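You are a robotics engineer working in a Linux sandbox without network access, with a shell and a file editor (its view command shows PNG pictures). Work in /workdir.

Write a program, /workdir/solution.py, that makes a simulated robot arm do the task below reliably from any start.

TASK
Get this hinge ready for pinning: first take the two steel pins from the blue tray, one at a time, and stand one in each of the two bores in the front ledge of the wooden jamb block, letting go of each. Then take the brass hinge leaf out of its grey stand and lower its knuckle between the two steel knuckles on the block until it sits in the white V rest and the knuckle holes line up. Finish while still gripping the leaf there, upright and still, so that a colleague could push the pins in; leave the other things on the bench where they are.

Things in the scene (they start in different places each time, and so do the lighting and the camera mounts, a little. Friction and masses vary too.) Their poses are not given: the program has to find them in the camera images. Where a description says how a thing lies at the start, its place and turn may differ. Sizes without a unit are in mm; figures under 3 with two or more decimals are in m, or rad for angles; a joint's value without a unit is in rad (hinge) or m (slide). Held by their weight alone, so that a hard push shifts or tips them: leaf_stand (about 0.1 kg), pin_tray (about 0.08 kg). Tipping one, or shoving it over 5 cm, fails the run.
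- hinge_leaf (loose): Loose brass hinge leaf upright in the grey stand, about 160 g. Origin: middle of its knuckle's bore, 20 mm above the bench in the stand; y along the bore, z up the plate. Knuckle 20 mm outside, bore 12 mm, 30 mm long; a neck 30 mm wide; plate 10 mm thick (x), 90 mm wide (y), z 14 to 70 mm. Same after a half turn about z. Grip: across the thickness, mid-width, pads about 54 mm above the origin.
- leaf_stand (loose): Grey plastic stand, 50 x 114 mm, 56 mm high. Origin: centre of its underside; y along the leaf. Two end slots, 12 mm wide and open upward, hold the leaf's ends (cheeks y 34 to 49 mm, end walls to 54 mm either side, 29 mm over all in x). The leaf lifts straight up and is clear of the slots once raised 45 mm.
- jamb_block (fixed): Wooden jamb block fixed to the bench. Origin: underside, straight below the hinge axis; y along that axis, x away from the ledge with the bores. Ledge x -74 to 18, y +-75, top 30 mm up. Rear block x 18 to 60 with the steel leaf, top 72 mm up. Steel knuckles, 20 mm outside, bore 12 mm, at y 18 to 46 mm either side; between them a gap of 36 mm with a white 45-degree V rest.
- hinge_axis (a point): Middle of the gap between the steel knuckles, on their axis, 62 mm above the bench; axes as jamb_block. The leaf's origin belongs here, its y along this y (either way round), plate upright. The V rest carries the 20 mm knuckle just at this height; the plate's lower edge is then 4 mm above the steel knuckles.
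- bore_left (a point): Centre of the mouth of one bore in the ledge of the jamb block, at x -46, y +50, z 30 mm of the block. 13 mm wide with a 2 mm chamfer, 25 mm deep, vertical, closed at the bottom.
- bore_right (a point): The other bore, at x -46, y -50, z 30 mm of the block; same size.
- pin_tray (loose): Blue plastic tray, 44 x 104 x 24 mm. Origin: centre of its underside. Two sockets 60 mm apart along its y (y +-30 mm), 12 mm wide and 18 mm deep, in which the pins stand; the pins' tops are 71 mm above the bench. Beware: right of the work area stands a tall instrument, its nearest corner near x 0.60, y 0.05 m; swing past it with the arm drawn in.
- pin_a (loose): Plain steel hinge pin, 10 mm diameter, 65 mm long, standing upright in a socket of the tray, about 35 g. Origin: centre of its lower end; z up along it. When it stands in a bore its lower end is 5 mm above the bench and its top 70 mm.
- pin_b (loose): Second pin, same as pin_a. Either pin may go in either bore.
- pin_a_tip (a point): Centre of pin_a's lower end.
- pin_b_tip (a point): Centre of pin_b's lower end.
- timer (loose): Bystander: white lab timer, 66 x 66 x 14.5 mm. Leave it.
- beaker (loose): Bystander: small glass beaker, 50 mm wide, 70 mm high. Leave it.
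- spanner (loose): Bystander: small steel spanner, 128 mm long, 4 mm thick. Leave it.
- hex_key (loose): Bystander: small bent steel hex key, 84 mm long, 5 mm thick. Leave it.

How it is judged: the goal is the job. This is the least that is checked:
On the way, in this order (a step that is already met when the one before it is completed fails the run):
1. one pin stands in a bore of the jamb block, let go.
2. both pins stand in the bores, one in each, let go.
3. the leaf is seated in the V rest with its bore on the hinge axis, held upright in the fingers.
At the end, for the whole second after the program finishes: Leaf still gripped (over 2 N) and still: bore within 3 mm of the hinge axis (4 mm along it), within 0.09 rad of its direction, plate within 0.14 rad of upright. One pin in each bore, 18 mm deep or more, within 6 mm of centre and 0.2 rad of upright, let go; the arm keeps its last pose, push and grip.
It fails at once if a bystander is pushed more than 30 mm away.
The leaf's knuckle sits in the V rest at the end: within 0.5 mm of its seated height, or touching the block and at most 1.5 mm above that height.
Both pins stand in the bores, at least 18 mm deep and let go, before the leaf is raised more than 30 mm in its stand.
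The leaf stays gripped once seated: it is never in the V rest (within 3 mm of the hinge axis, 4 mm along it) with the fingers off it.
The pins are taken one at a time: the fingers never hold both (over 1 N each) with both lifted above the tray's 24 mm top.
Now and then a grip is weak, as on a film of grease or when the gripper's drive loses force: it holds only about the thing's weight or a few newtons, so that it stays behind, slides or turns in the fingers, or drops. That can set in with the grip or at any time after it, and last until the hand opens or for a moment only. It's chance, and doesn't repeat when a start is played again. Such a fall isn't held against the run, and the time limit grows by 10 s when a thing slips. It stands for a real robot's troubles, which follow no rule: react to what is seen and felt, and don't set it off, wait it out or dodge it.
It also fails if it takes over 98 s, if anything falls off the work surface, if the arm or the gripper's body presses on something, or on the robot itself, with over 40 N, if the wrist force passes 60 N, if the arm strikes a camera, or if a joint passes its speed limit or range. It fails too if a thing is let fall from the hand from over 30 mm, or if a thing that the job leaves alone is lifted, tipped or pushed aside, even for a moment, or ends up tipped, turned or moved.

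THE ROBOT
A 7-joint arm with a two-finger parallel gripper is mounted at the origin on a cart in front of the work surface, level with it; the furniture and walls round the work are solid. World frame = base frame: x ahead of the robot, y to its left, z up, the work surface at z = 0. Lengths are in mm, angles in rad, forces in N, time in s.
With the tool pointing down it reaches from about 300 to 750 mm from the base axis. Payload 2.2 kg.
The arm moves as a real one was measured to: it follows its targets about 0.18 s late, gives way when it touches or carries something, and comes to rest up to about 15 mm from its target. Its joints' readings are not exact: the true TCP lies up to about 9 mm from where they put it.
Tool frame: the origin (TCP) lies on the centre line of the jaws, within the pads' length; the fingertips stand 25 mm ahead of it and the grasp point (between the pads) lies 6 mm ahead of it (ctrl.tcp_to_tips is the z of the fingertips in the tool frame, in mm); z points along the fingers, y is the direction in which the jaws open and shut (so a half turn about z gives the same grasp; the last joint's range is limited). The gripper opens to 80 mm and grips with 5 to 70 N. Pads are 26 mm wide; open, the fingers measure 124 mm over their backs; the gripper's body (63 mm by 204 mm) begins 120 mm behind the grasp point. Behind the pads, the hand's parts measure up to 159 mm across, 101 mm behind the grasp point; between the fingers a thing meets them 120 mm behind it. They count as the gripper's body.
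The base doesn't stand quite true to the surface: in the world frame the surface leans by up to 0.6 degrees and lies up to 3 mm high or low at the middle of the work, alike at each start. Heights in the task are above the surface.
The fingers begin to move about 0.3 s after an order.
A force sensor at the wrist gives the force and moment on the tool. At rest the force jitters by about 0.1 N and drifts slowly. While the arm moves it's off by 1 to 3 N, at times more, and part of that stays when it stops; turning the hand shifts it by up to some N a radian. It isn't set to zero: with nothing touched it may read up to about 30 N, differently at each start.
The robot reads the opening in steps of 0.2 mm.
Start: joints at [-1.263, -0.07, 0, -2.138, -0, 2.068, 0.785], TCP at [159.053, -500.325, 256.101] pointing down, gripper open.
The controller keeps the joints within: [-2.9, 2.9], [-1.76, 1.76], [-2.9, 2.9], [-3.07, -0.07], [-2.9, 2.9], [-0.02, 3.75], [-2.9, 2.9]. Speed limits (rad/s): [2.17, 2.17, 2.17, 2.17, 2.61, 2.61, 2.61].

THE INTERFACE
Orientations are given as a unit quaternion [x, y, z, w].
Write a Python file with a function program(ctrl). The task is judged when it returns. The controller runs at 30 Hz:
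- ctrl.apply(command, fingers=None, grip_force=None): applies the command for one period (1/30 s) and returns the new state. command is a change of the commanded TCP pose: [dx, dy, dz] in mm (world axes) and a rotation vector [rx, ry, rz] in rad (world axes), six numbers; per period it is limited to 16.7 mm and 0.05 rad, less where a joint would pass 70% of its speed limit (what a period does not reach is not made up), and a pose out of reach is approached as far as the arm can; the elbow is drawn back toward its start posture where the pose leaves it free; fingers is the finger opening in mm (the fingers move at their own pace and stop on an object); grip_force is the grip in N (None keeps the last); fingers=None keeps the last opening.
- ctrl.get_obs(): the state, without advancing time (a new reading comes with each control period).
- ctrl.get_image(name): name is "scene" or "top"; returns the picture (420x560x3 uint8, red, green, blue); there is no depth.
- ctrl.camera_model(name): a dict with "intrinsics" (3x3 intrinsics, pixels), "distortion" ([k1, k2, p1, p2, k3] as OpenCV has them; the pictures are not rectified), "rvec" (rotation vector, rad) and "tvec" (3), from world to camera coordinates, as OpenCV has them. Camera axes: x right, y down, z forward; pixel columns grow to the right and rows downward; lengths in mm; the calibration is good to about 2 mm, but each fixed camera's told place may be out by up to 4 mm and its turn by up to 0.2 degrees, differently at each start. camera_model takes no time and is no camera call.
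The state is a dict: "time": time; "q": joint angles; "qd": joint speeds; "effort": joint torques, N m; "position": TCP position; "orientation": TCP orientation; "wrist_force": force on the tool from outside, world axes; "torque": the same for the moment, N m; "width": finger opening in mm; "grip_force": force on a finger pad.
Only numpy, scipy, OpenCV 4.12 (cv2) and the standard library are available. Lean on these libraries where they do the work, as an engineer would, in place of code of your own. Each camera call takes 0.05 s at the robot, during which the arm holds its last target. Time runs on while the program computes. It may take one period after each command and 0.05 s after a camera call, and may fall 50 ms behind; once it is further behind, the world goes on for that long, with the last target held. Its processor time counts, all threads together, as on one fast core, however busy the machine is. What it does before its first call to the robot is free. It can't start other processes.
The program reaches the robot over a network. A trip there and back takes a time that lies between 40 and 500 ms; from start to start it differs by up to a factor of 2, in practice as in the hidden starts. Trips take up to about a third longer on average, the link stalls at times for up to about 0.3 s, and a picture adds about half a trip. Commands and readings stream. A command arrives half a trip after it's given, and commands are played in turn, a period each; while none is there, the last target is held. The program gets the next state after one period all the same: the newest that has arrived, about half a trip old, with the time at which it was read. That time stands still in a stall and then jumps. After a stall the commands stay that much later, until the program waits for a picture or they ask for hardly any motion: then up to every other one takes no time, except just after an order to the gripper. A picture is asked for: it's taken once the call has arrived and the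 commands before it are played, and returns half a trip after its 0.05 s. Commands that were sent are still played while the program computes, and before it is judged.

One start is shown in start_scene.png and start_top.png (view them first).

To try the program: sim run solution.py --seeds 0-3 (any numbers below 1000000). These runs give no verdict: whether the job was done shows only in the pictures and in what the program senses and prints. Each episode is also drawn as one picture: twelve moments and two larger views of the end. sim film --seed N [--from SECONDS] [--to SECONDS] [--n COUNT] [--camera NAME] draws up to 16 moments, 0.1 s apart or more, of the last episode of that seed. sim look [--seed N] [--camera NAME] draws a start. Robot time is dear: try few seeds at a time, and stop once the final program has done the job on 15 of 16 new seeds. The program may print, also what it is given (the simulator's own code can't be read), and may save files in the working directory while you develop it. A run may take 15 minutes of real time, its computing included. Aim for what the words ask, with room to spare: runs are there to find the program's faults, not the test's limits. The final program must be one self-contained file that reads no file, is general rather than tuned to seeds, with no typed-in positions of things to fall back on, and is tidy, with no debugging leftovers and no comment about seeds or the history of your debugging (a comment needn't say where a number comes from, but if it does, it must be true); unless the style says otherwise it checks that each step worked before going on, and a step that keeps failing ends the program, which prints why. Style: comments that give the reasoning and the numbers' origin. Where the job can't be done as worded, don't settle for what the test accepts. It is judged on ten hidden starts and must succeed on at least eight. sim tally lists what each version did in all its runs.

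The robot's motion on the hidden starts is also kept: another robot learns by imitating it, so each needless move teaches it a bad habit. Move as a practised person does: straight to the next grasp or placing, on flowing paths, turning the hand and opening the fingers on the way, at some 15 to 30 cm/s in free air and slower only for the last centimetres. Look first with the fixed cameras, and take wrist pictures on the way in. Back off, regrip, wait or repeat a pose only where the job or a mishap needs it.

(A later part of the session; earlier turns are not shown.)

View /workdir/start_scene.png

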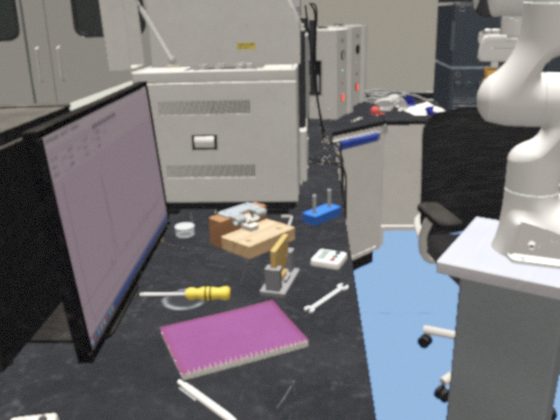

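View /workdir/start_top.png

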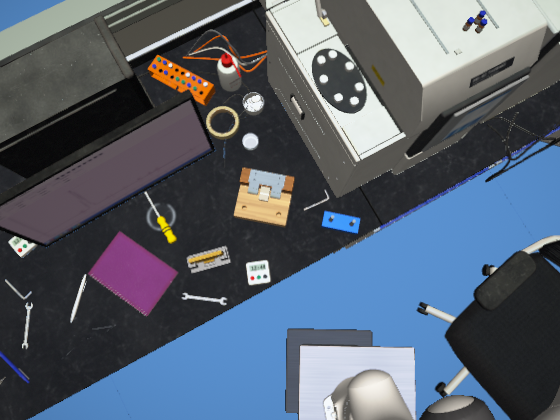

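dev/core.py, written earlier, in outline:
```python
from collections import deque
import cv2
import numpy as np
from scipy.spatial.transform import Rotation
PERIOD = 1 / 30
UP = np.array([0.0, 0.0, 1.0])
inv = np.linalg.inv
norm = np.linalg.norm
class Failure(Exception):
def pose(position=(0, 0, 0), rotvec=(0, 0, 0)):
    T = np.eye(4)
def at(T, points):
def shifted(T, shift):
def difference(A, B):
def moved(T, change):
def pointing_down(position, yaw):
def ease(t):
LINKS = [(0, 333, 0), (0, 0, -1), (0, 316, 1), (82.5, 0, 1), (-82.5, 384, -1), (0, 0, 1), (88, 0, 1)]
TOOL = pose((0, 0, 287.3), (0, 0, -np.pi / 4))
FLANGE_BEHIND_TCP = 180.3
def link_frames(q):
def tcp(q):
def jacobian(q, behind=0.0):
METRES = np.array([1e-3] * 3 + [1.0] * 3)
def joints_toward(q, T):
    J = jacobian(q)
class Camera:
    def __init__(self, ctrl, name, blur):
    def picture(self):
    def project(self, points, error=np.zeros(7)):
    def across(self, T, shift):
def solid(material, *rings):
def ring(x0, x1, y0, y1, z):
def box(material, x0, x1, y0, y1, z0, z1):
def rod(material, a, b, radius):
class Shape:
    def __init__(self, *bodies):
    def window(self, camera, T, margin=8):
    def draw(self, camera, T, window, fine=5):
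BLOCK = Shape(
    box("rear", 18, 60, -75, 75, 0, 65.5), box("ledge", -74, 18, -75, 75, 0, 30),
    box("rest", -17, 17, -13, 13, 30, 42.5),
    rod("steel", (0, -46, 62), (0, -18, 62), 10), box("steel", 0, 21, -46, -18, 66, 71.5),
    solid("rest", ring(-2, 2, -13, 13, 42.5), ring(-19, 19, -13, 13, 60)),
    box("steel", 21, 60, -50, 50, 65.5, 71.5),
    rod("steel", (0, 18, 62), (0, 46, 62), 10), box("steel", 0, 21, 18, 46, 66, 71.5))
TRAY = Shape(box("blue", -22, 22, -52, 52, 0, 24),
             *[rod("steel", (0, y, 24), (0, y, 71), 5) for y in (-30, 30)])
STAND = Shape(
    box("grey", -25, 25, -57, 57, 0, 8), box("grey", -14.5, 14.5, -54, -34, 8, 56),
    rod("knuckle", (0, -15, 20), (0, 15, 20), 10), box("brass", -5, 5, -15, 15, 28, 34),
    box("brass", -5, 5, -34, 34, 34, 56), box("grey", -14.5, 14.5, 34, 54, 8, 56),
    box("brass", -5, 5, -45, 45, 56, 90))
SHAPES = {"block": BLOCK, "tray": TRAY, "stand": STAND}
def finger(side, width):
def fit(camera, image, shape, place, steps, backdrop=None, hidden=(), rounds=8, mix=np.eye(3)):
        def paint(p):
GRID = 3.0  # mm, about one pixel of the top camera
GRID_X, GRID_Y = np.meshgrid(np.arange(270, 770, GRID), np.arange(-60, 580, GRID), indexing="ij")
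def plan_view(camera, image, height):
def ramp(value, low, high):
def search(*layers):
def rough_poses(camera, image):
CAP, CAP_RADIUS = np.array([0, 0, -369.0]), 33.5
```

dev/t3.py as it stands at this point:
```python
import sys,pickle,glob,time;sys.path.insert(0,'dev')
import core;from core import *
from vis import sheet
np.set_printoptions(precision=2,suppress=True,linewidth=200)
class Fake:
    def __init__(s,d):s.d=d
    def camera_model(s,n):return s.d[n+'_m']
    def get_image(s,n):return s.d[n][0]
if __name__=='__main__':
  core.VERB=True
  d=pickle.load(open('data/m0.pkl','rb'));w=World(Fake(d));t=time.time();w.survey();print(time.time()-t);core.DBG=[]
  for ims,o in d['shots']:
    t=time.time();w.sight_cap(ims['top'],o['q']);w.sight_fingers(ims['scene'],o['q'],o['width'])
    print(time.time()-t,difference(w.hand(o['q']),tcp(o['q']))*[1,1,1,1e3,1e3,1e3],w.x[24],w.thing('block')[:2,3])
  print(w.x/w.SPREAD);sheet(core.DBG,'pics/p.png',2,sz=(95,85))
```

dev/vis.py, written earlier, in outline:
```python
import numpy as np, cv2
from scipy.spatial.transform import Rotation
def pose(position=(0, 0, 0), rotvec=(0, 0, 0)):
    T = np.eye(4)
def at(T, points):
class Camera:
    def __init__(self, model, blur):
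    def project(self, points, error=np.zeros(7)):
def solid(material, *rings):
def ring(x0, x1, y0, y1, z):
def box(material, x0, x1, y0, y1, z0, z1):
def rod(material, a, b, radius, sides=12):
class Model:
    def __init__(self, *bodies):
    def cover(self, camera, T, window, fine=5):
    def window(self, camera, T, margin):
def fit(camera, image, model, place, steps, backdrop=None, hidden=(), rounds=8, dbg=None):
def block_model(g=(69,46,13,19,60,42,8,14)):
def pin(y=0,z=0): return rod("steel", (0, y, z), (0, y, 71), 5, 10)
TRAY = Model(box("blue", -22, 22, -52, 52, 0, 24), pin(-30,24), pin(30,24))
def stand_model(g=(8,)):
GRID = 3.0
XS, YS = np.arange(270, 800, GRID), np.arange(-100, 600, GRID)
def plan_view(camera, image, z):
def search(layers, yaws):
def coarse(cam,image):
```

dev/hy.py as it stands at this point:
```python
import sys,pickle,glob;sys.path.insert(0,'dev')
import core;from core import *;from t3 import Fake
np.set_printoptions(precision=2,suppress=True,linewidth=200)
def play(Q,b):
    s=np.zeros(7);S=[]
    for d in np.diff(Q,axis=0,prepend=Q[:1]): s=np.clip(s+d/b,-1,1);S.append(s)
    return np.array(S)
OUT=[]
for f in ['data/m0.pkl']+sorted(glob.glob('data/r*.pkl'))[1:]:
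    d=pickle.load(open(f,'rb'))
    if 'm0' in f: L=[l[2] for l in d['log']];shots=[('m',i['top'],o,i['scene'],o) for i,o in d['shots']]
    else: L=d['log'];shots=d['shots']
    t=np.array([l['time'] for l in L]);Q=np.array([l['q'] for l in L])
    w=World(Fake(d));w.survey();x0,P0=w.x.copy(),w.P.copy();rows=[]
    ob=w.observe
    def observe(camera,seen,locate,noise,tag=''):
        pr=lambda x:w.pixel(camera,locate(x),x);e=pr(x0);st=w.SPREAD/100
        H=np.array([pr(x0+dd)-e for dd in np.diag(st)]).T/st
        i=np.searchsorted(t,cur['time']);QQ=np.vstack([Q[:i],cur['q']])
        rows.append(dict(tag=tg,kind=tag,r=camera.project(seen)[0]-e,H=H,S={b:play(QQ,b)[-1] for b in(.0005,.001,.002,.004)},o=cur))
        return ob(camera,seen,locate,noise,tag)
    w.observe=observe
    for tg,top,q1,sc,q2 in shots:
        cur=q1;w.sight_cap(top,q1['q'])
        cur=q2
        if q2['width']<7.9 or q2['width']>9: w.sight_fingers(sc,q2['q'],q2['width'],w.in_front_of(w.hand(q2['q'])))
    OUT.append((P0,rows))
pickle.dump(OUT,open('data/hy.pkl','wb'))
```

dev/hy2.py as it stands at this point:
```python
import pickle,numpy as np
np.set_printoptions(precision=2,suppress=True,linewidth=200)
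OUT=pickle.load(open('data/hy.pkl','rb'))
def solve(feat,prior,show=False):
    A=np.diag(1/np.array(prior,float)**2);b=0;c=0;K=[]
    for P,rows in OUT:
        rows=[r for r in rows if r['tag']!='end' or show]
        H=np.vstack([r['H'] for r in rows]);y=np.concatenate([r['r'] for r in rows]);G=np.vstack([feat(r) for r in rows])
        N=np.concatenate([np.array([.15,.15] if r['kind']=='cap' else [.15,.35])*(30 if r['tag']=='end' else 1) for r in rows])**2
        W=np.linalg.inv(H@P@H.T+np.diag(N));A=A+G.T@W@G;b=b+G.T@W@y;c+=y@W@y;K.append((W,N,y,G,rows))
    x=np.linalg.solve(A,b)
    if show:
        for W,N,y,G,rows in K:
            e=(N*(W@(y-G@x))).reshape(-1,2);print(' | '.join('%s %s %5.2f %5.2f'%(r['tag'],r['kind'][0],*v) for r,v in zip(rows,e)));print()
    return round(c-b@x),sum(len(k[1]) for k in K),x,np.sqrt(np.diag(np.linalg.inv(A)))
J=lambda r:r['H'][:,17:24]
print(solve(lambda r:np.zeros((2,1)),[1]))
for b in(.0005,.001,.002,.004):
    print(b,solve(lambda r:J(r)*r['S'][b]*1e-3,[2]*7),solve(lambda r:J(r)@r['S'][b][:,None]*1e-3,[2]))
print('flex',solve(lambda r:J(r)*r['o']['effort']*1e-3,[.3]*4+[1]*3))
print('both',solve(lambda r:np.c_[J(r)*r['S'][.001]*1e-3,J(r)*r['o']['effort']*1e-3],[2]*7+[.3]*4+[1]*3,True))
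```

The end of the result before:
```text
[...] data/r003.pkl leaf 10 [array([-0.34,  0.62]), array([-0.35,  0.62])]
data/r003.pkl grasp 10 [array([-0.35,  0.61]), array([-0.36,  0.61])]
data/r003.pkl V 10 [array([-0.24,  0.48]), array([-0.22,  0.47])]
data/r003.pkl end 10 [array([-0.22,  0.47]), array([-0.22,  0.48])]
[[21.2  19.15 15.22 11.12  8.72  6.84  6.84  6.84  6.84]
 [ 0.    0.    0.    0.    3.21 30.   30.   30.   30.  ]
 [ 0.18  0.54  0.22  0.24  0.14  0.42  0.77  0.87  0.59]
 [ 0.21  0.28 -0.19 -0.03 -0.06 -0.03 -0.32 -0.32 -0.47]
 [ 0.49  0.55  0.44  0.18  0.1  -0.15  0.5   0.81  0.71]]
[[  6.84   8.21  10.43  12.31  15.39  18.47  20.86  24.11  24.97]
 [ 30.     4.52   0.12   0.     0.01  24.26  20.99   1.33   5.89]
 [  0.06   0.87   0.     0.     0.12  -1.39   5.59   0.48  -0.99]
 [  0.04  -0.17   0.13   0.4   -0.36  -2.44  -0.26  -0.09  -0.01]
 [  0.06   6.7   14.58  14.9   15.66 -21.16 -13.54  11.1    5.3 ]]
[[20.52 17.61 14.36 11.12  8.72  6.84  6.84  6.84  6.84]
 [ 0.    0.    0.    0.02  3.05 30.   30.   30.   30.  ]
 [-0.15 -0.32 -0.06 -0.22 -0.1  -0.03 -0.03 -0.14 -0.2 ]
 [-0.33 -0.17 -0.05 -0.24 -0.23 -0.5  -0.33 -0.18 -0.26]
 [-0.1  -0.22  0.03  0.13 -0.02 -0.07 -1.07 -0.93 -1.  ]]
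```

```bash
cd /workdir; cat > dev/cal.py <<'E'

def program(ctrl):
    global REC
    import pickle,os
    REC=dict(log=[],shots=[],top_m=ctrl.camera_model('top'),scene_m=ctrl.camera_model('scene'))
    world=World(ctrl);arm=Arm(ctrl,world);REC['top']=[world.top.picture()];REC['scene']=[world.scene.picture()]
    arm.fingers=26
    P=[((380,-120,230),1.8,(0,0)),((420,80,180),2.0,(0,0)),((500,200,190),0.2,(0,-.7)),((520,400,190),.5,(.3,-.7)),((400,470,150),2.3,(0,0)),
       ((470,380,170),1.6,(.7,0)),((450,130,170),1.6,(-.6,0)),((600,290,140),2.2,(0,0)),((330,250,160),2.1,(0,0)),((420,200,330),2.1,(0,0)),((480,260,150),.55,(0,0))]
    for k,(p,y,t) in enumerate(P):
        G=moved(pointing_down(p,y),np.r_[0,0,0,t,0]);S=arm.target
        if k==0: poses=swing(S,G)
        else:
            c=difference(G,S);T=duration(norm(c[:3]),norm(c[3:]));poses=[moved(S,c*ease(u/T)) for u in ticks(T)]
        for T in poses:arm.step(T)
        arm.hold(.5)
        top = world.top.picture(); q1=ctrl.get_obs();scene = world.scene.picture(); arm.state = q2 = ctrl.get_obs()
        REC['shots'].append(('c%d'%k,top,q1,scene,q2));print(difference(arm.hand,G).round(2))
    pickle.dump(REC,open('data/c%03d.pkl'%len([f for f in os.listdir('data') if f[0]=='c']),'wb'))
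E
cat dev/core.py dev/arm.py dev/cal.py > dev/run.py; sim run dev/run.py --seeds 4-5; python3 - <<'E'
import pickle,cv2,numpy as np
d=pickle.load(open('/workdir/data/c000.pkl','rb'))
T=[np.vstack([s[1][100:380,130:450],s[3][0:250,150:470]])[...,::-1] for s in d['shots']];T.append(T[0]*0)
cv2.imwrite('/workdir/pics/z.png',np.vstack([np.hstack(T[:6]),np.hstack(T[6:])]))
E
```

View /workdir/pics/z.png

```text
seed 4: ran (32.95 s, 0.08 s of it while the program computed)
  peaks (forces smoothed over 0.04 s; joint_speed as a share of its limit): {'wrist_N': 1.71, 'joint_speed': 0.69}
  printed:
    [-0.08 -2.29 -0.23 -0.01  0.   -0.01]
    [-0.23  0.51  0.47  0.   -0.   -0.  ]
    [-0.12  1.02 -0.95  0.    0.01  0.01]
    [-1.65 -1.93 -1.26 -0.    0.01 -0.  ]
    [ 6.57 -7.88  1.21  0.06 -0.01 -0.17]
    [ 6.62 -7.18  3.08  0.02  0.04 -0.19]
    [11.03 -6.55  3.93  0.02 -0.14 -0.07]
    [  2.98 -12.05   2.99   0.07  -0.02  -0.22]
    [15.83 -8.17  2.42  0.06 -0.03 -0.17]
    [14.46 -4.18  3.01  0.07 -0.03 -0.18]
    [12.7  -9.75  0.33 -0.03 -0.06 -0.19]
seed 5: ran (33.81 s, 0.07 s of it while the program computed)
  peaks (forces smoothed over 0.04 s; joint_speed as a share of its limit): {'wrist_N': 2.25, 'joint_speed': 0.69}
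  printed:
    [ 0.6  -1.13 -0.92 -0.01 -0.   -0.  ]
    [-0.18  0.3   0.55 -0.   -0.   -0.  ]
    [ 0.67  0.18 -0.66  0.    0.    0.  ]
    [-1.96 -1.7  -1.23 -0.    0.01 -0.  ]
    [ 6.81 -7.62  1.38  0.05 -0.01 -0.16]
    [ 6.71 -7.1   3.12  0.02  0.04 -0.18]
    [10.93 -6.37  4.01  0.02 -0.14 -0.06]
    [  2.97 -11.87   3.01   0.07  -0.02  -0.22]
    [15.56 -7.98  2.36  0.06 -0.03 -0.17]
    [14.17 -4.2   3.75  0.07 -0.03 -0.17]
    [12.5  -9.7   0.49 -0.03 -0.06 -0.19]
seed 4 drawn, picture: /workdir/pics/film_23_4.png
seed 5 drawn, picture: /workdir/pics/film_23_5.png
2 run
```

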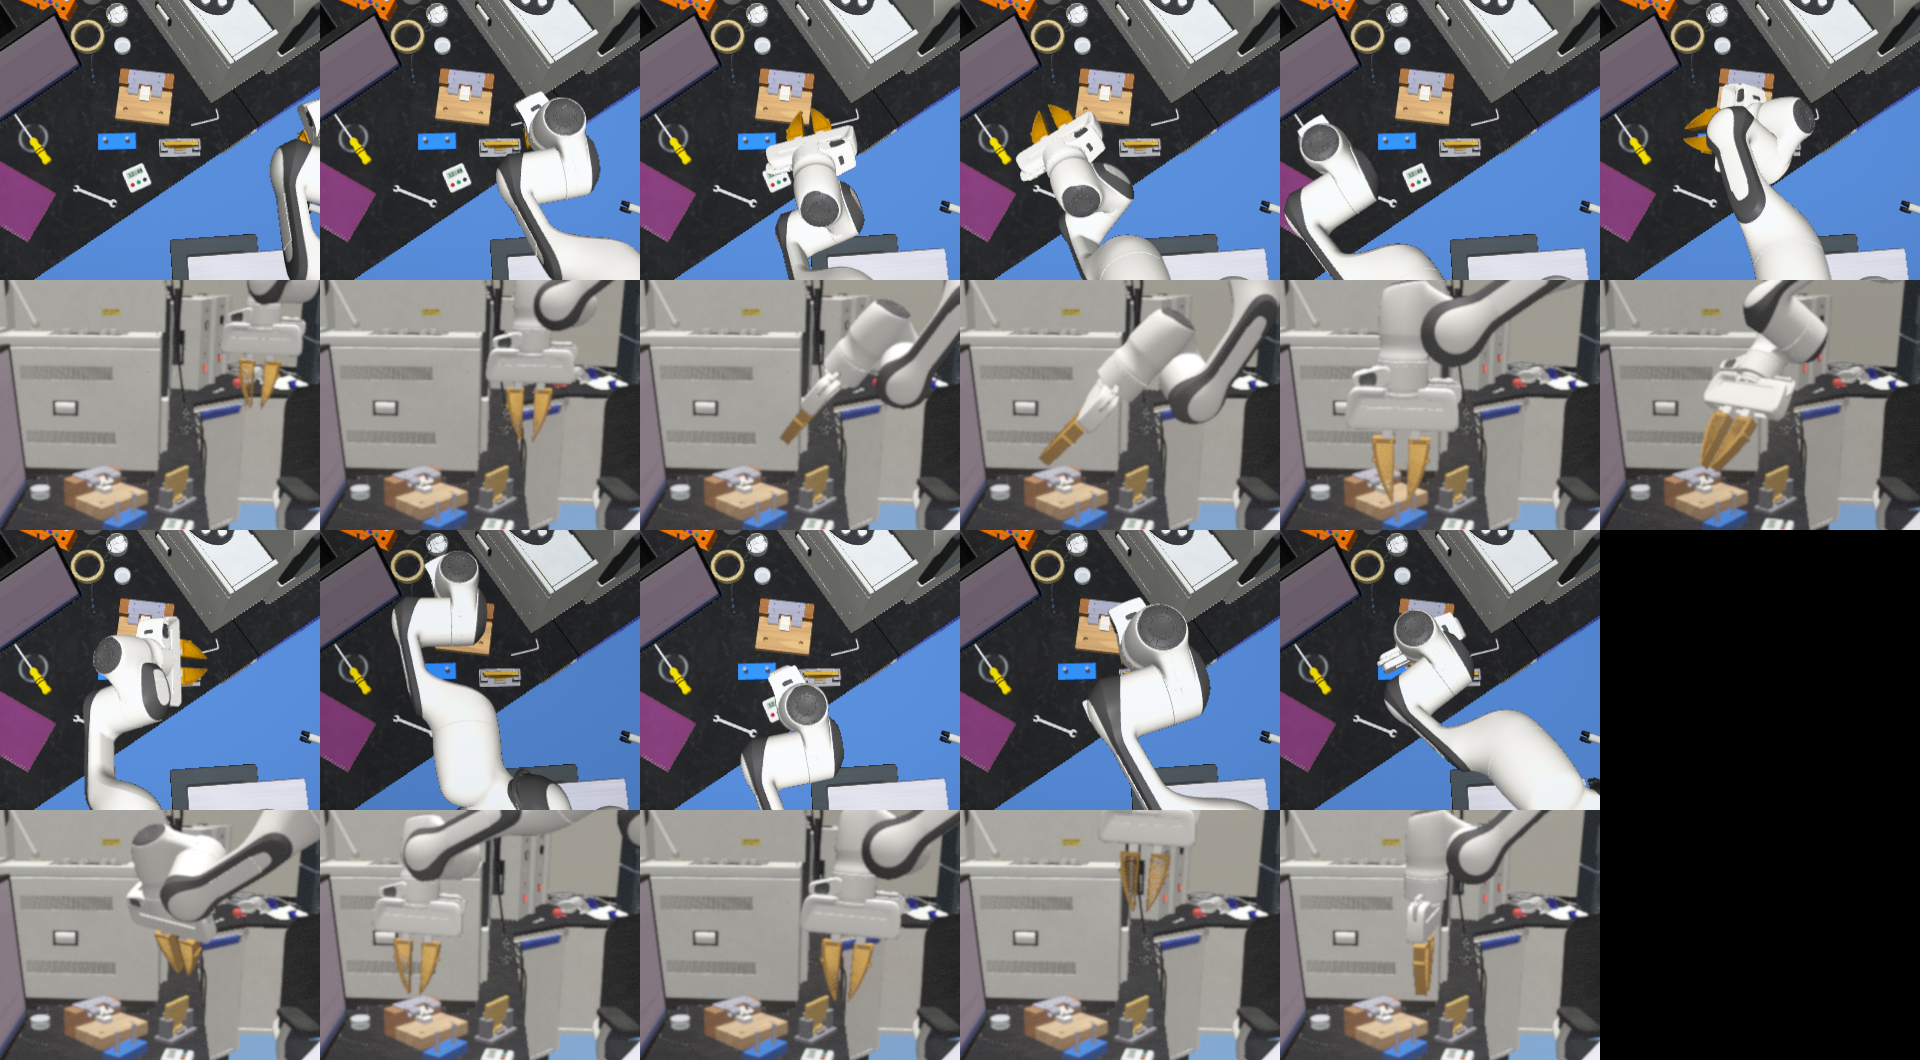

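```bash
cd /workdir; cat > dev/hy.py <<'E'
import sys,pickle,glob;sys.path.insert(0,'dev')
import core;from core import *;from t3 import Fake
from vis import sheet
np.set_printoptions(precision=2,suppress=True,linewidth=200)
BODY=Shape(box('h',-31,31,-102,102,-190,-114))
OUT=[];D=[]
for f in sorted(glob.glob('data/c*.pkl'))+['data/m0.pkl']+sorted(glob.glob('data/r*.pkl'))[1:]:
    d=pickle.load(open(f,'rb'))
    shots=[('m',i['top'],o,i['scene'],o) for i,o in d['shots'][:8]] if 'm0' in f else d['shots']
    w=World(Fake(d));rows=[];x0=w.x.copy();ob=w.observe;cur=None;tg='s'
    def observe(camera,seen,locate,noise,tag=''):
        pr=lambda x:w.pixel(camera,locate(x),x);e=pr(x0);st=w.SPREAD/100
        H=np.array([pr(x0+dd)-e for dd in np.diag(st)]).T/st
        G=np.zeros((2,3))
        if cur is not None:
            R=link_frames(cur['q'])[5][:3,:3] if tag=='cap' else tcp(cur['q'])[:3,:3]
            G=np.array([w.pixel(camera,locate(x0)+R[:,k],x0)-e for k in range(3)]).T
        rows.append(dict(tag=tg,kind=tag,cam=camera.name,r=camera.project(seen)[0]-e,H=H,G=G,o=cur,noise=noise))
        return ob(camera,seen,locate,noise,tag)
    w.observe=observe;w.survey()
    for tg,top,q1,sc,q2 in shots:
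        cur=q1
        if tg not in('c0','c5'):w.sight_cap(top,q1['q'])
        if tg in('c2','c3','c5','c6'):
            S=w.apparent(w.top,w.hand(q1['q']));n=np.sign(at(inv(S),w.top.centre)[1]);core.DBG=D
            T,m,v=fit(w.top,top,Shape(finger(-n,q1['width']),finger(n,q1['width'])),lambda x:w.top.across(S,x),[2,2],w.plan,[(BODY,S)]+[(Shape(box('a',-30,30,-80,80,-130,-75)),S)],mix=MIX,rounds=12);core.DBG=None
            q=q1['q'];w.observe(w.top,at(T,(0,0,-10)),lambda x:at(w.hand(q,x),(0,0,-10)),[.3,.3],'fing')
        cur=q2
        if (q2['width']<7.9 or q2['width']>9) and tg!='c6':
            core.DBG=D if tg[0]=='c' and '0' in f[-5] else None
            w.sight_fingers(sc,q2['q'],q2['width'],w.in_front_of(w.hand(q2['q'])));core.DBG=None
    OUT.append((f,rows))
pickle.dump(OUT,open('data/hy.pkl','wb'));sheet(D,'pics/p.png',2,9,(95,85))
E
cat > dev/hy2.py <<'E'
import pickle,numpy as np,sys;sys.path.insert(0,'dev')
from core import World
np.set_printoptions(precision=2,suppress=True,linewidth=220)
OUT=pickle.load(open('data/hy.pkl','rb'))
def solve(own,sel=None,show=False,flex=0):
    prior=np.r_[[10]*7,3,6,6,[3]*3,[1]*3,3,3,[flex+1e-9]*7];A=np.diag(1/prior**2);b=0;c=0;K=[]
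    S=World.SPREAD.copy();S[17:24]=own*1e-3;S[14:17]=1e-6;S[[6,13,24]]=[5e-4,5e-4,1e-6]
    def feat(r):
        H=r['H'];return np.c_[H[:,17:24]*1e-3,H[:,14:17]*[1,1e-3,1e-3],r['G']*(r['kind']=='cap'),r['G']*(r['kind']=='fing'),H[:,[6,13]]*1e-3,H[:,17:24]*1e-3*(r['o']['effort'] if r['o'] else 0)]
    for f,rows in OUT if sel is None else [OUT[i] for i in sel]:
        H=np.vstack([r['H'] for r in rows]);y=np.concatenate([r['r'] for r in rows]);G=np.vstack([feat(r) for r in rows])
        N=np.concatenate([np.array(r['noise'])*(3 if r['kind']=='cap' and r['tag'] in('c2','c3','c6') else 1) for r in rows])**2
        W=np.linalg.inv(H@np.diag(S**2)@H.T+np.diag(N));A=A+G.T@W@G;b=b+G.T@W@y;c+=y@W@y-np.linalg.slogdet(W)[1];K.append((W,N,y,G,rows,H))
    x=np.linalg.solve(A,b)
    if show:
        for W,N,y,G,rows,H in K:
            e=(N*(W@(y-G@x))).reshape(-1,2);print(' | '.join('%s %s %5.2f %5.2f'%(r['tag'],r['cam'][0]+r['kind'][0],*v) for r,v in zip(rows,e)));print((S*(H.T@W@(y-G@x)))[:14])
    print(own,sel,round(c-b@x+np.linalg.slogdet(A*np.outer(prior,prior))[1],1),'\n',x,'\n',np.sqrt(np.diag(np.linalg.inv(A))))
for own in(.01,.5,1,2,4):solve(own)
solve(.01,[0]);solve(.01,[1]);solve(.01,flex=.1);solve(.01,show=True)
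E
python3 dev/hy.py; python3 dev/hy2.py
```

View /workdir/pics/p.png

```text
0.01 None 69.8 
 [  0.82  -6.05   1.39  -4.56  14.41 -23.71   0.    -0.46   0.42   5.11  -0.63  -4.19   0.25   0.82   0.67  -1.78  -1.19  -1.6    0.    -0.     0.     0.     0.    -0.     0.  ] 
 [ 1.06  0.48  1.06  0.81  2.23  1.42 10.    0.58  2.35  2.77  0.44  1.05  0.42  0.32  0.22  0.42  1.18  1.39  0.    0.    0.    0.    0.    0.    0.  ]
0.5 None 62.4 
 [  0.54  -5.65   1.51  -4.71  14.89 -23.47   0.    -0.83   0.12   5.71  -0.65  -4.31   0.16   0.76   0.65  -1.74  -1.06  -1.24   0.    -0.     0.     0.     0.    -0.     0.  ] 
 [ 1.08  0.55  1.1   0.85  2.27  1.46 10.    0.6   2.36  2.79  0.44  1.05  0.42  0.32  0.22  0.43  1.19  1.4   0.    0.    0.    0.    0.    0.    0.  ]
1 None 55.4 
 [  0.23  -5.02   1.61  -4.7   15.45 -23.22   0.    -1.3   -0.23   6.4   -0.72  -4.38   0.04   0.69   0.62  -1.69  -0.85  -0.78   0.    -0.     0.     0.     0.    -0.     0.  ] 
 [ 1.15  0.7   1.17  0.95  2.34  1.55 10.    0.62  2.36  2.82  0.45  1.06  0.43  0.32  0.23  0.43  1.19  1.4   0.    0.    0.    0.    0.    0.    0.  ]
2 None 54.0 
 [ -0.03  -3.97   1.68  -4.13  15.73 -23.23   0.    -1.76  -0.5    6.87  -0.94  -4.29  -0.05   0.61   0.55  -1.67  -0.52  -0.25   0.    -0.     0.     0.     0.    -0.     0.  ] 
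 [ 1.37  1.06  1.41  1.24  2.55  1.8  10.    0.64  2.37  2.84  0.46  1.06  0.43  0.33  0.23  0.43  1.2   1.41  0.    0.    0.    0.    0.    0.    0.  ]
4 None 63.7 
 [ -0.28  -2.81   1.89  -3.07  15.08 -23.41   0.    -2.05  -0.57   6.88  -1.26  -4.11  -0.05   0.56   0.49  -1.68  -0.15   0.21   0.    -0.     0.    -0.     0.    -0.     0.  ] 
 [ 1.97  1.78  2.02  1.91  3.06  2.37 10.    0.65  2.37  2.86  0.48  1.07  0.44  0.33  0.23  0.43  1.21  1.42  0.    0.    0.    0.    0.    0.    0.  ]
0.01 [0] 95.5 
 [  1.22  -8.19   2.8   -7.66  13.   -23.27   0.    -3.9   -2.41   3.12  -1.7   -4.23   0.92   1.15   1.41  -1.42   0.76  -0.97   0.     0.     0.     0.     0.    -0.     0.  ] 
 [ 2.1   0.79  1.9   1.47  3.77  2.13 10.    1.04  4.67  5.02  0.78  1.36  0.69  0.54  0.45  0.58  2.    2.24  0.    0.    0.    0.    0.    0.    0.  ]
0.01 [1] 87.4 
 [  0.65  -6.93   3.03  -6.72  14.8  -22.41   0.    -2.74   1.89   4.62  -2.61  -0.28   0.09   0.66   0.76  -1.34  -0.08  -1.17   0.    -0.     0.    -0.     0.    -0.     0.  ] 
 [ 2.13  0.8   1.95  1.52  3.79  2.16 10.    1.08  4.73  4.49  0.84  1.96  0.71  0.54  0.46  0.59  2.    2.24  0.    0.    0.    0.    0.    0.    0.  ]
0.01 None 43.6 
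 [ -1.1   -6.84   3.75  -4.16  15.83 -25.33   0.    -0.73  -0.52   6.68  -1.38  -4.1    0.27   0.59   0.47  -2.38  -0.52  -0.64   0.04  -0.1    0.16   0.06   0.01  -0.     0.  ] 
 [ 1.14  0.51  1.15  1.39  2.26  1.56 10.    0.64  2.36  2.79  0.47  1.05  0.42  0.32  0.23  0.45  1.2   1.43  0.09  0.02  0.05  0.06  0.1   0.1   0.1 ]
s tb  0.10  0.09 | s tt  0.07 -0.00 | s ts  0.08  0.10 | s st -0.06  0.61 | s ss -0.20  0.19 | s sb -0.28  0.42 | c0 sf  0.20  0.31 | c1 tc -0.22  0.11 | c1 sf -0.07 -0.53 | c2 tf -0.21 -0.36 | c2 sf  0.58 -0.17 | c3 tf -0.40 -0.55 | c3 sf  0.81  0.07 | c4 tc  0.44 -0.02 | c4 sf  0.12  0.25 | c5 tf -0.74 -0.27 | c5 sf -0.52  0.78 | c6 tc  0.70 -1.42 | c6 tf  0.28 -0.16 | c7 tc -0.24  0.08 | c7 sf  0.05  0.43 | c8 tc -0.12  0.28 | c8 sf -0.09 -1.40 | c9 tc  0.38 -0.30 | c9 sf -0.29 -0.06 | c10 tc -0.38  0.33 | c10 sf -0.34 -0.85
[ 0.59 -0.89 -0.45  0.59 -0.2  -1.33  0.17 -0.07  0.53  0.88 -0.62 -1.19 -0.06 -0.11]
s tb  0.09  0.08 | s tt  0.05  0.06 | s ts  0.03  0.03 | s ss -0.06  0.13 | s sb -0.18  0.40 | s st -0.20  0.20 | c0 sf  0.29  0.33 | c1 tc -0.41  0.10 | c1 sf -0.06 -0.68 | c2 tf -0.20 -0.24 | c2 sf  0.16  0.25 | c3 tf -0.37 -0.54 | c3 sf  0.81 -0.09 | c4 tc  0.50  0.02 | c4 sf  0.26  0.08 | c5 tf -0.42 -0.42 | c5 sf -0.57  0.68 | c6 tf  0.32 -0.05 | c7 tc -0.18 -0.20 | c7 sf  0.09  0.25 | c8 tc -0.01  0.38 | c8 sf -0.05 -1.28 | c9 tc  0.36 -0.25 | c9 sf -0.29 -0.41 | c10 tc -0.33  0.20 | c10 sf -0.36  0.20
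[-0.27 -1.25  0.02  0.55 -1.06 -1.45  0.07  0.63  0.08  0.41  0.29 -0.81 -0.22 -0.02]
s tb  0.05  0.06 | s tt -0.02 -0.03 | s ts  0.02  0.04 | s st  0.05  0.08 | s sb -0.16  0.12 | s ss -0.07  0.00 | m tc -0.06 -0.03 | m sf -0.44 -0.51 | m tc  0.10 -0.02 | m sf -0.38  0.38 | m tc -0.00  0.05 | m sf -0.33  0.03 | m tc -0.01  0.05 | m sf  0.70 -0.75 | m tc  0.10  0.02 | m sf  0.21  0.34 | m tc  0.03 -0.11 | m sf  0.04 -0.16 | m tc -0.11 -0.08 | m sf  0.18  0.20 | m tc -0.11  0.02 | m sf  0.20  0.30
[ 0.97  0.35  0.31  0.05  1.21 -0.08 -0.07 -0.39 -1.47 -0.02 -0.17  0.76  0.61  0.01]
s tb  0.04  0.06 | s tt -0.01  0.00 | s ts  0.01  0.05 | s st  0.01 -0.12 | s sb -0.15 -0.09 | s ss -0.08 -0.19 | pin tc -0.01  0.08 | pin sf -0.25  0.03 | grasp tc  0.03 -0.04 | grasp sf -0.23  0.11 | bore tc -0.03 -0.01 | bore sf -0.08  0.15 | in tc  0.04 -0.00 | in sf -0.12  0.59 | pin tc -0.07 -0.01 | pin sf  0.17 -0.11 | grasp tc -0.02 -0.05 | grasp sf  0.06  0.13 | bore tc -0.03 -0.08 | bore sf  0.23 -0.03 | in tc -0.02 -0.07 | in sf  0.17  0.10 | leaf tc -0.18  0.02 | leaf sf  0.25 -0.58 | grasp tc  0.05 -0.14 | V tc -0.01 -0.10 | end tc  0.21  0.23
[ 1.12  0.38  0.28 -0.15  0.97 -0.18 -0.04 -0.24 -1.57 -0.06 -0.28  0.45  0.69  0.02]
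s tb -0.00  0.01 | s tt -0.03  0.03 | s ts -0.02  0.05 | s st -0.01 -0.42 | s ss -0.05 -0.56 | s sb -0.01 -0.14 | pin tc -0.09  0.05 | pin sf -0.24  0.49 | grasp tc -0.03 -0.13 | grasp sf -0.15  0.96 | bore tc  0.10 -0.05 | bore sf -0.10 -0.50 | in tc  0.05 -0.11 | in sf -0.17  0.32 | pin tc -0.02  0.10 | pin sf -0.03 -0.17 | grasp tc  0.10  0.01 | grasp sf -0.00  0.02 | bore tc -0.13 -0.02 | bore sf  0.27  0.07 | in tc -0.14 -0.15 | in sf  0.22  0.02 | leaf tc  0.06 -0.17 | leaf sf  0.27 -0.12 | grasp tc -0.08 -0.09 | V tc  0.10  0.27 | end tc  0.10  0.15
[-0.76  0.97  0.5   0.14  0.03  0.24 -0.1  -0.68 -0.08  0.45 -0.92 -1.   -0.06 -0.04]
s tb  0.00  0.05 | s tt -0.01  0.02 | s ts -0.05 -0.00 | s st -0.02 -0.17 | s ss  0.05 -0.49 | s sb -0.08 -0.49 | pin tc  0.12 -0.05 | pin sf -0.19 -0.42 | grasp tc -0.03  0.05 | grasp sf -0.20  0.08 | bore tc  0.18 -0.11 | bore sf -0.13 -0.21 | in tc  0.07 -0.15 | in sf -0.10  1.66 | pin tc -0.07 -0.03 | pin sf  0.12  0.27 | grasp tc  0.01  0.04 | grasp sf  0.02  0.27 | bore tc -0.30  0.16 | bore sf  0.18 -0.24 | in tc -0.04  0.06 | in sf  0.21  0.28 | leaf tc -0.04 -0.05 | leaf sf  0.12 -0.56 | grasp tc -0.11 -0.13 | V tc  0.13  0.02 | end tc  0.13  0.06
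[-0.32  1.05  0.39 -1.14 -0.23 -0.36 -0.09  0.16 -1.34 -0.37  0.04 -0.54  0.    0.06]
0.01 None 69.8 
 [  0.82  -6.05   1.39  -4.56  14.41 -23.71   0.    -0.46   0.42   5.11  -0.63  -4.19   0.25   0.82   0.67  -1.78  -1.19  -1.6    0.    -0.     0.     0.     0.    -0.     0.  ] 
 [ 1.06  0.48  1.06  0.81  2.23  1.42 10.    0.58  2.35  2.77  0.44  1.05  0.42  0.32  0.22  0.42  1.18  1.39  0.    0.    0.    0.    0.    0.    0.  ]
```

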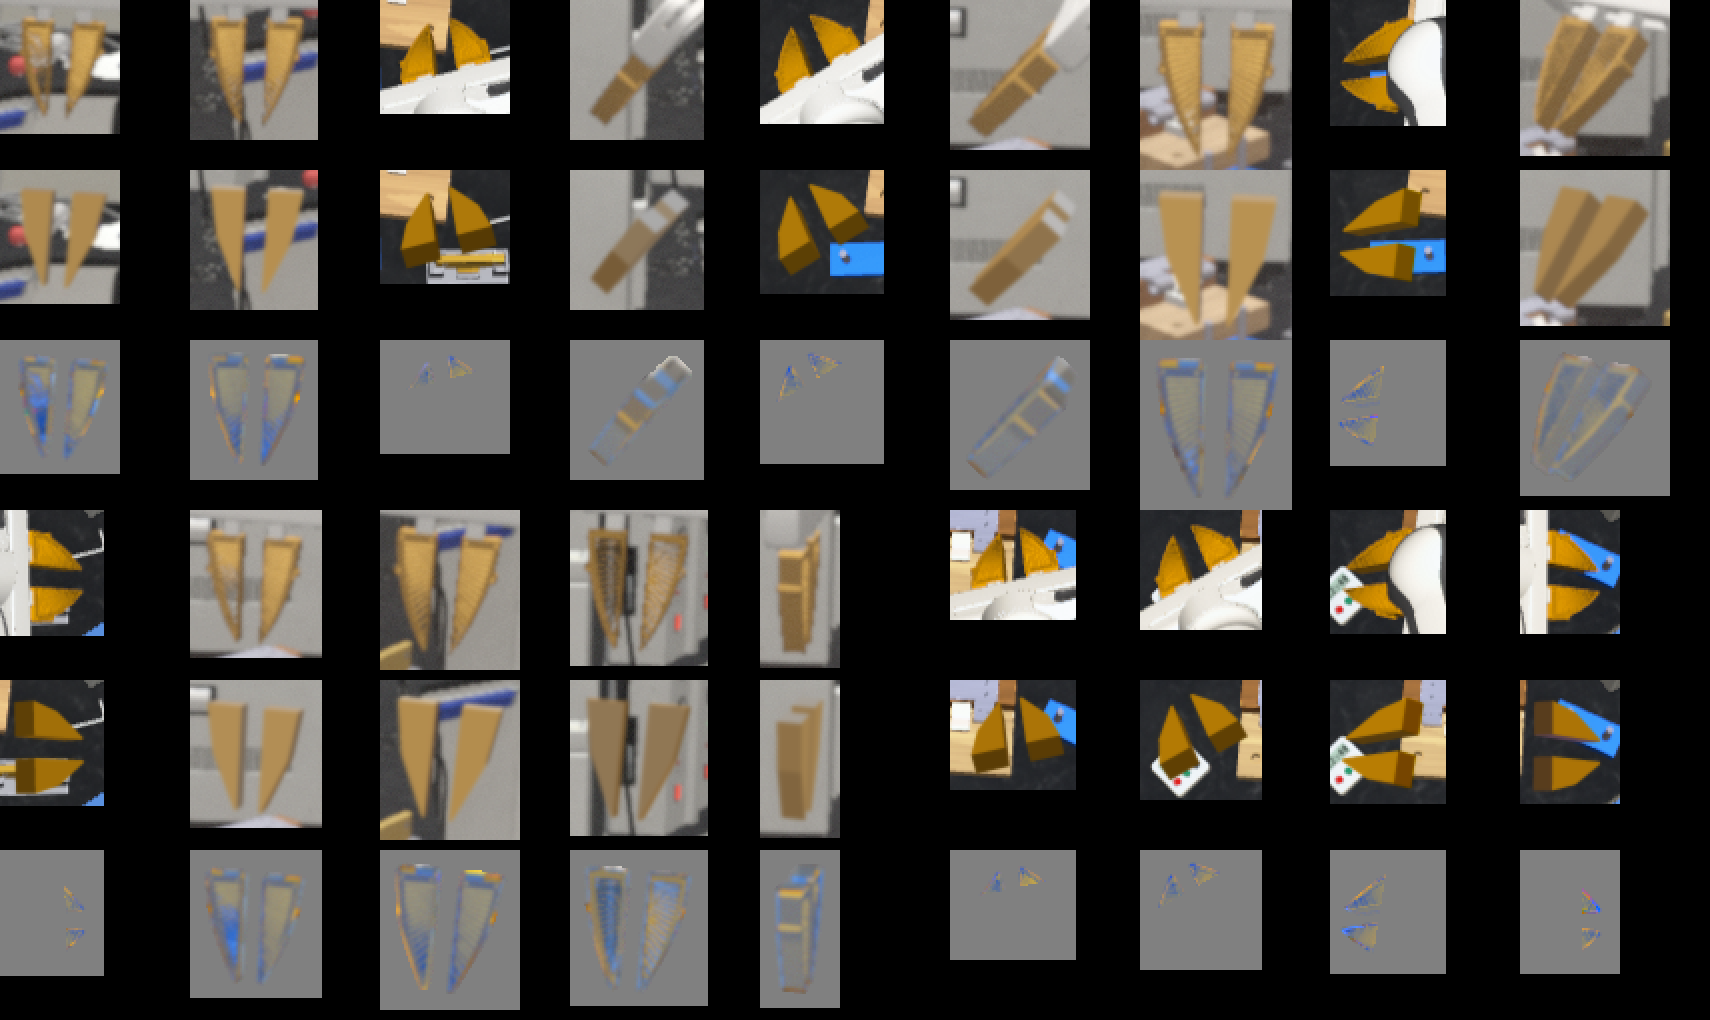

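```bash
cd /workdir; cat > dev/df.py <<'E'
import sys,pickle,glob;sys.path.insert(0,'dev')
import core;from core import *;from t3 import Fake
np.set_printoptions(precision=2,suppress=True,linewidth=200)
WALL={1:[(-2.6,.9),(.2,.3)],2:[(-2.8,1.2),(-1.2,.5)],3:[(-.2,.6),(-.8,.2)]}
def run(r,mean=None,sj=.004):
    d=pickle.load(open('data/r%03d.pkl'%r,'rb'));w=World(Fake(d));S=d['shots'];E=[]
    if mean is not None:
        w.x[17:24]=np.array(mean[:7])/1e3;w.x[14:17]=np.array(mean[7:10])*[1,1e-3,1e-3];w.x[24]=mean[10]
        s=w.SPREAD.copy();s[17:24]=sj;s[14:17]=[1,.003,.003];s[24]=1.5;w.P=np.diag(s**2)
    w.survey()
    for k,(tg,top,q1,sc,q2) in enumerate(S):
        if tg in('pin','bore','leaf','V'):
            w.sight_cap(top,q1['q'])
            if tg!='V':w.sight_fingers(sc,q2['q'],q2['width'],w.in_front_of(w.hand(q2['q'])))
        qg,qi=S[k-2][4]['q'],q2['q']
        if tg=='in':
            y=-1 if k<4 else 1
            tip=at(inv(w.hand(qg)),at(w.thing('tray'),(0,30*y,6)))
            E.append(np.r_[at(inv(w.hand(qi)),at(w.thing('block'),(-46,50*y,6)))-tip*[1,0,1],tip])
        if tg=='end':
            tip=at(inv(w.hand(qg)),at(w.thing('stand'),(0,0,20)))
            E.append(np.r_[at(inv(w.hand(qi)),at(w.thing('block'),(0,0,62)))-tip*[1,0,1],tip])
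    return np.array(E)
for r in WALL:
    o=run(r);print('old',WALL[r],o[2])
    for mean,sj in(([.5,-5.5,1.5,-4.7,15,-23.4,0,-1,0,6,-4],.0015),([.5,-5.5,1.5,-4.7,15,-23.4,0,-1,0,6,4],.0015),([1,-7.5,3,-7,14,-23,0,-3,0,4,-2],.0015)):
        n=run(r,mean,sj);print('  ',(WALL[r]+o[:2,:2]-n[:2,:2]).ravel(),'V',n[2,:3],'inhand',n[:,3:].ravel())
E
python3 dev/df.py
```

```text
old [(-2.6, 0.9), (0.2, 0.3)] [ 0.17 -5.2  -2.48  0.25 -0.94 55.91]
   [-0.87  0.34  1.21 -0.46] V [ 0.09 -0.12 -0.66] inhand [-4.16  1.2  63.18 -4.92  0.84 64.48 -3.19  1.7  56.  ]
   [-1.25  0.61  0.68 -0.22] V [-0.48 -1.21 -0.62] inhand [-3.33  1.03 62.82 -4.26  0.7  64.25 -2.1   1.21 55.71]
   [-0.76  0.25  1.21 -0.58] V [-0.05 -0.27 -0.95] inhand [-4.02  1.47 63.91 -4.85  1.1  65.04 -3.07  1.99 56.62]
old [(-2.8, 1.2), (-1.2, 0.5)] [ 0.07 -3.25 -1.89 -0.4  -0.79 55.98]
   [ 0.02  0.26  0.56 -0.51] V [-1.52  0.27 -0.42] inhand [-3.4   1.16 64.41 -3.4   1.24 64.68 -3.96  1.84 56.6 ]
   [-0.52  0.57 -0.12 -0.25] V [-1.52 -0.45 -0.43] inhand [-2.93  1.06 64.19 -3.05  1.18 64.53 -3.18  1.61 56.42]
   [ 0.19  0.14  0.57 -0.69] V [-1.5   0.19 -0.74] inhand [-3.23  1.44 65.13 -3.32  1.48 65.26 -3.92  2.17 57.22]
old [(-0.2, 0.6), (-0.8, 0.2)] [-0.78 -3.41 -2.47 -0.02 -0.93 55.97]
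   [ 1.98 -0.44  0.78 -0.77] V [-1.93  1.07 -0.64] inhand [-2.26  1.34 62.07 -3.01  1.09 63.77 -2.04  1.81 55.8 ]
   [ 1.53 -0.19  0.17 -0.59] V [-2.08  0.14 -0.67] inhand [-1.61  1.19 61.89 -2.54  1.   63.63 -1.31  1.46 55.68]
   [ 2.18 -0.48  0.84 -0.9 ] V [-2.11  0.98 -0.87] inhand [-2.    1.52 63.05 -2.86  1.3  64.56 -1.86  2.   56.61]
```

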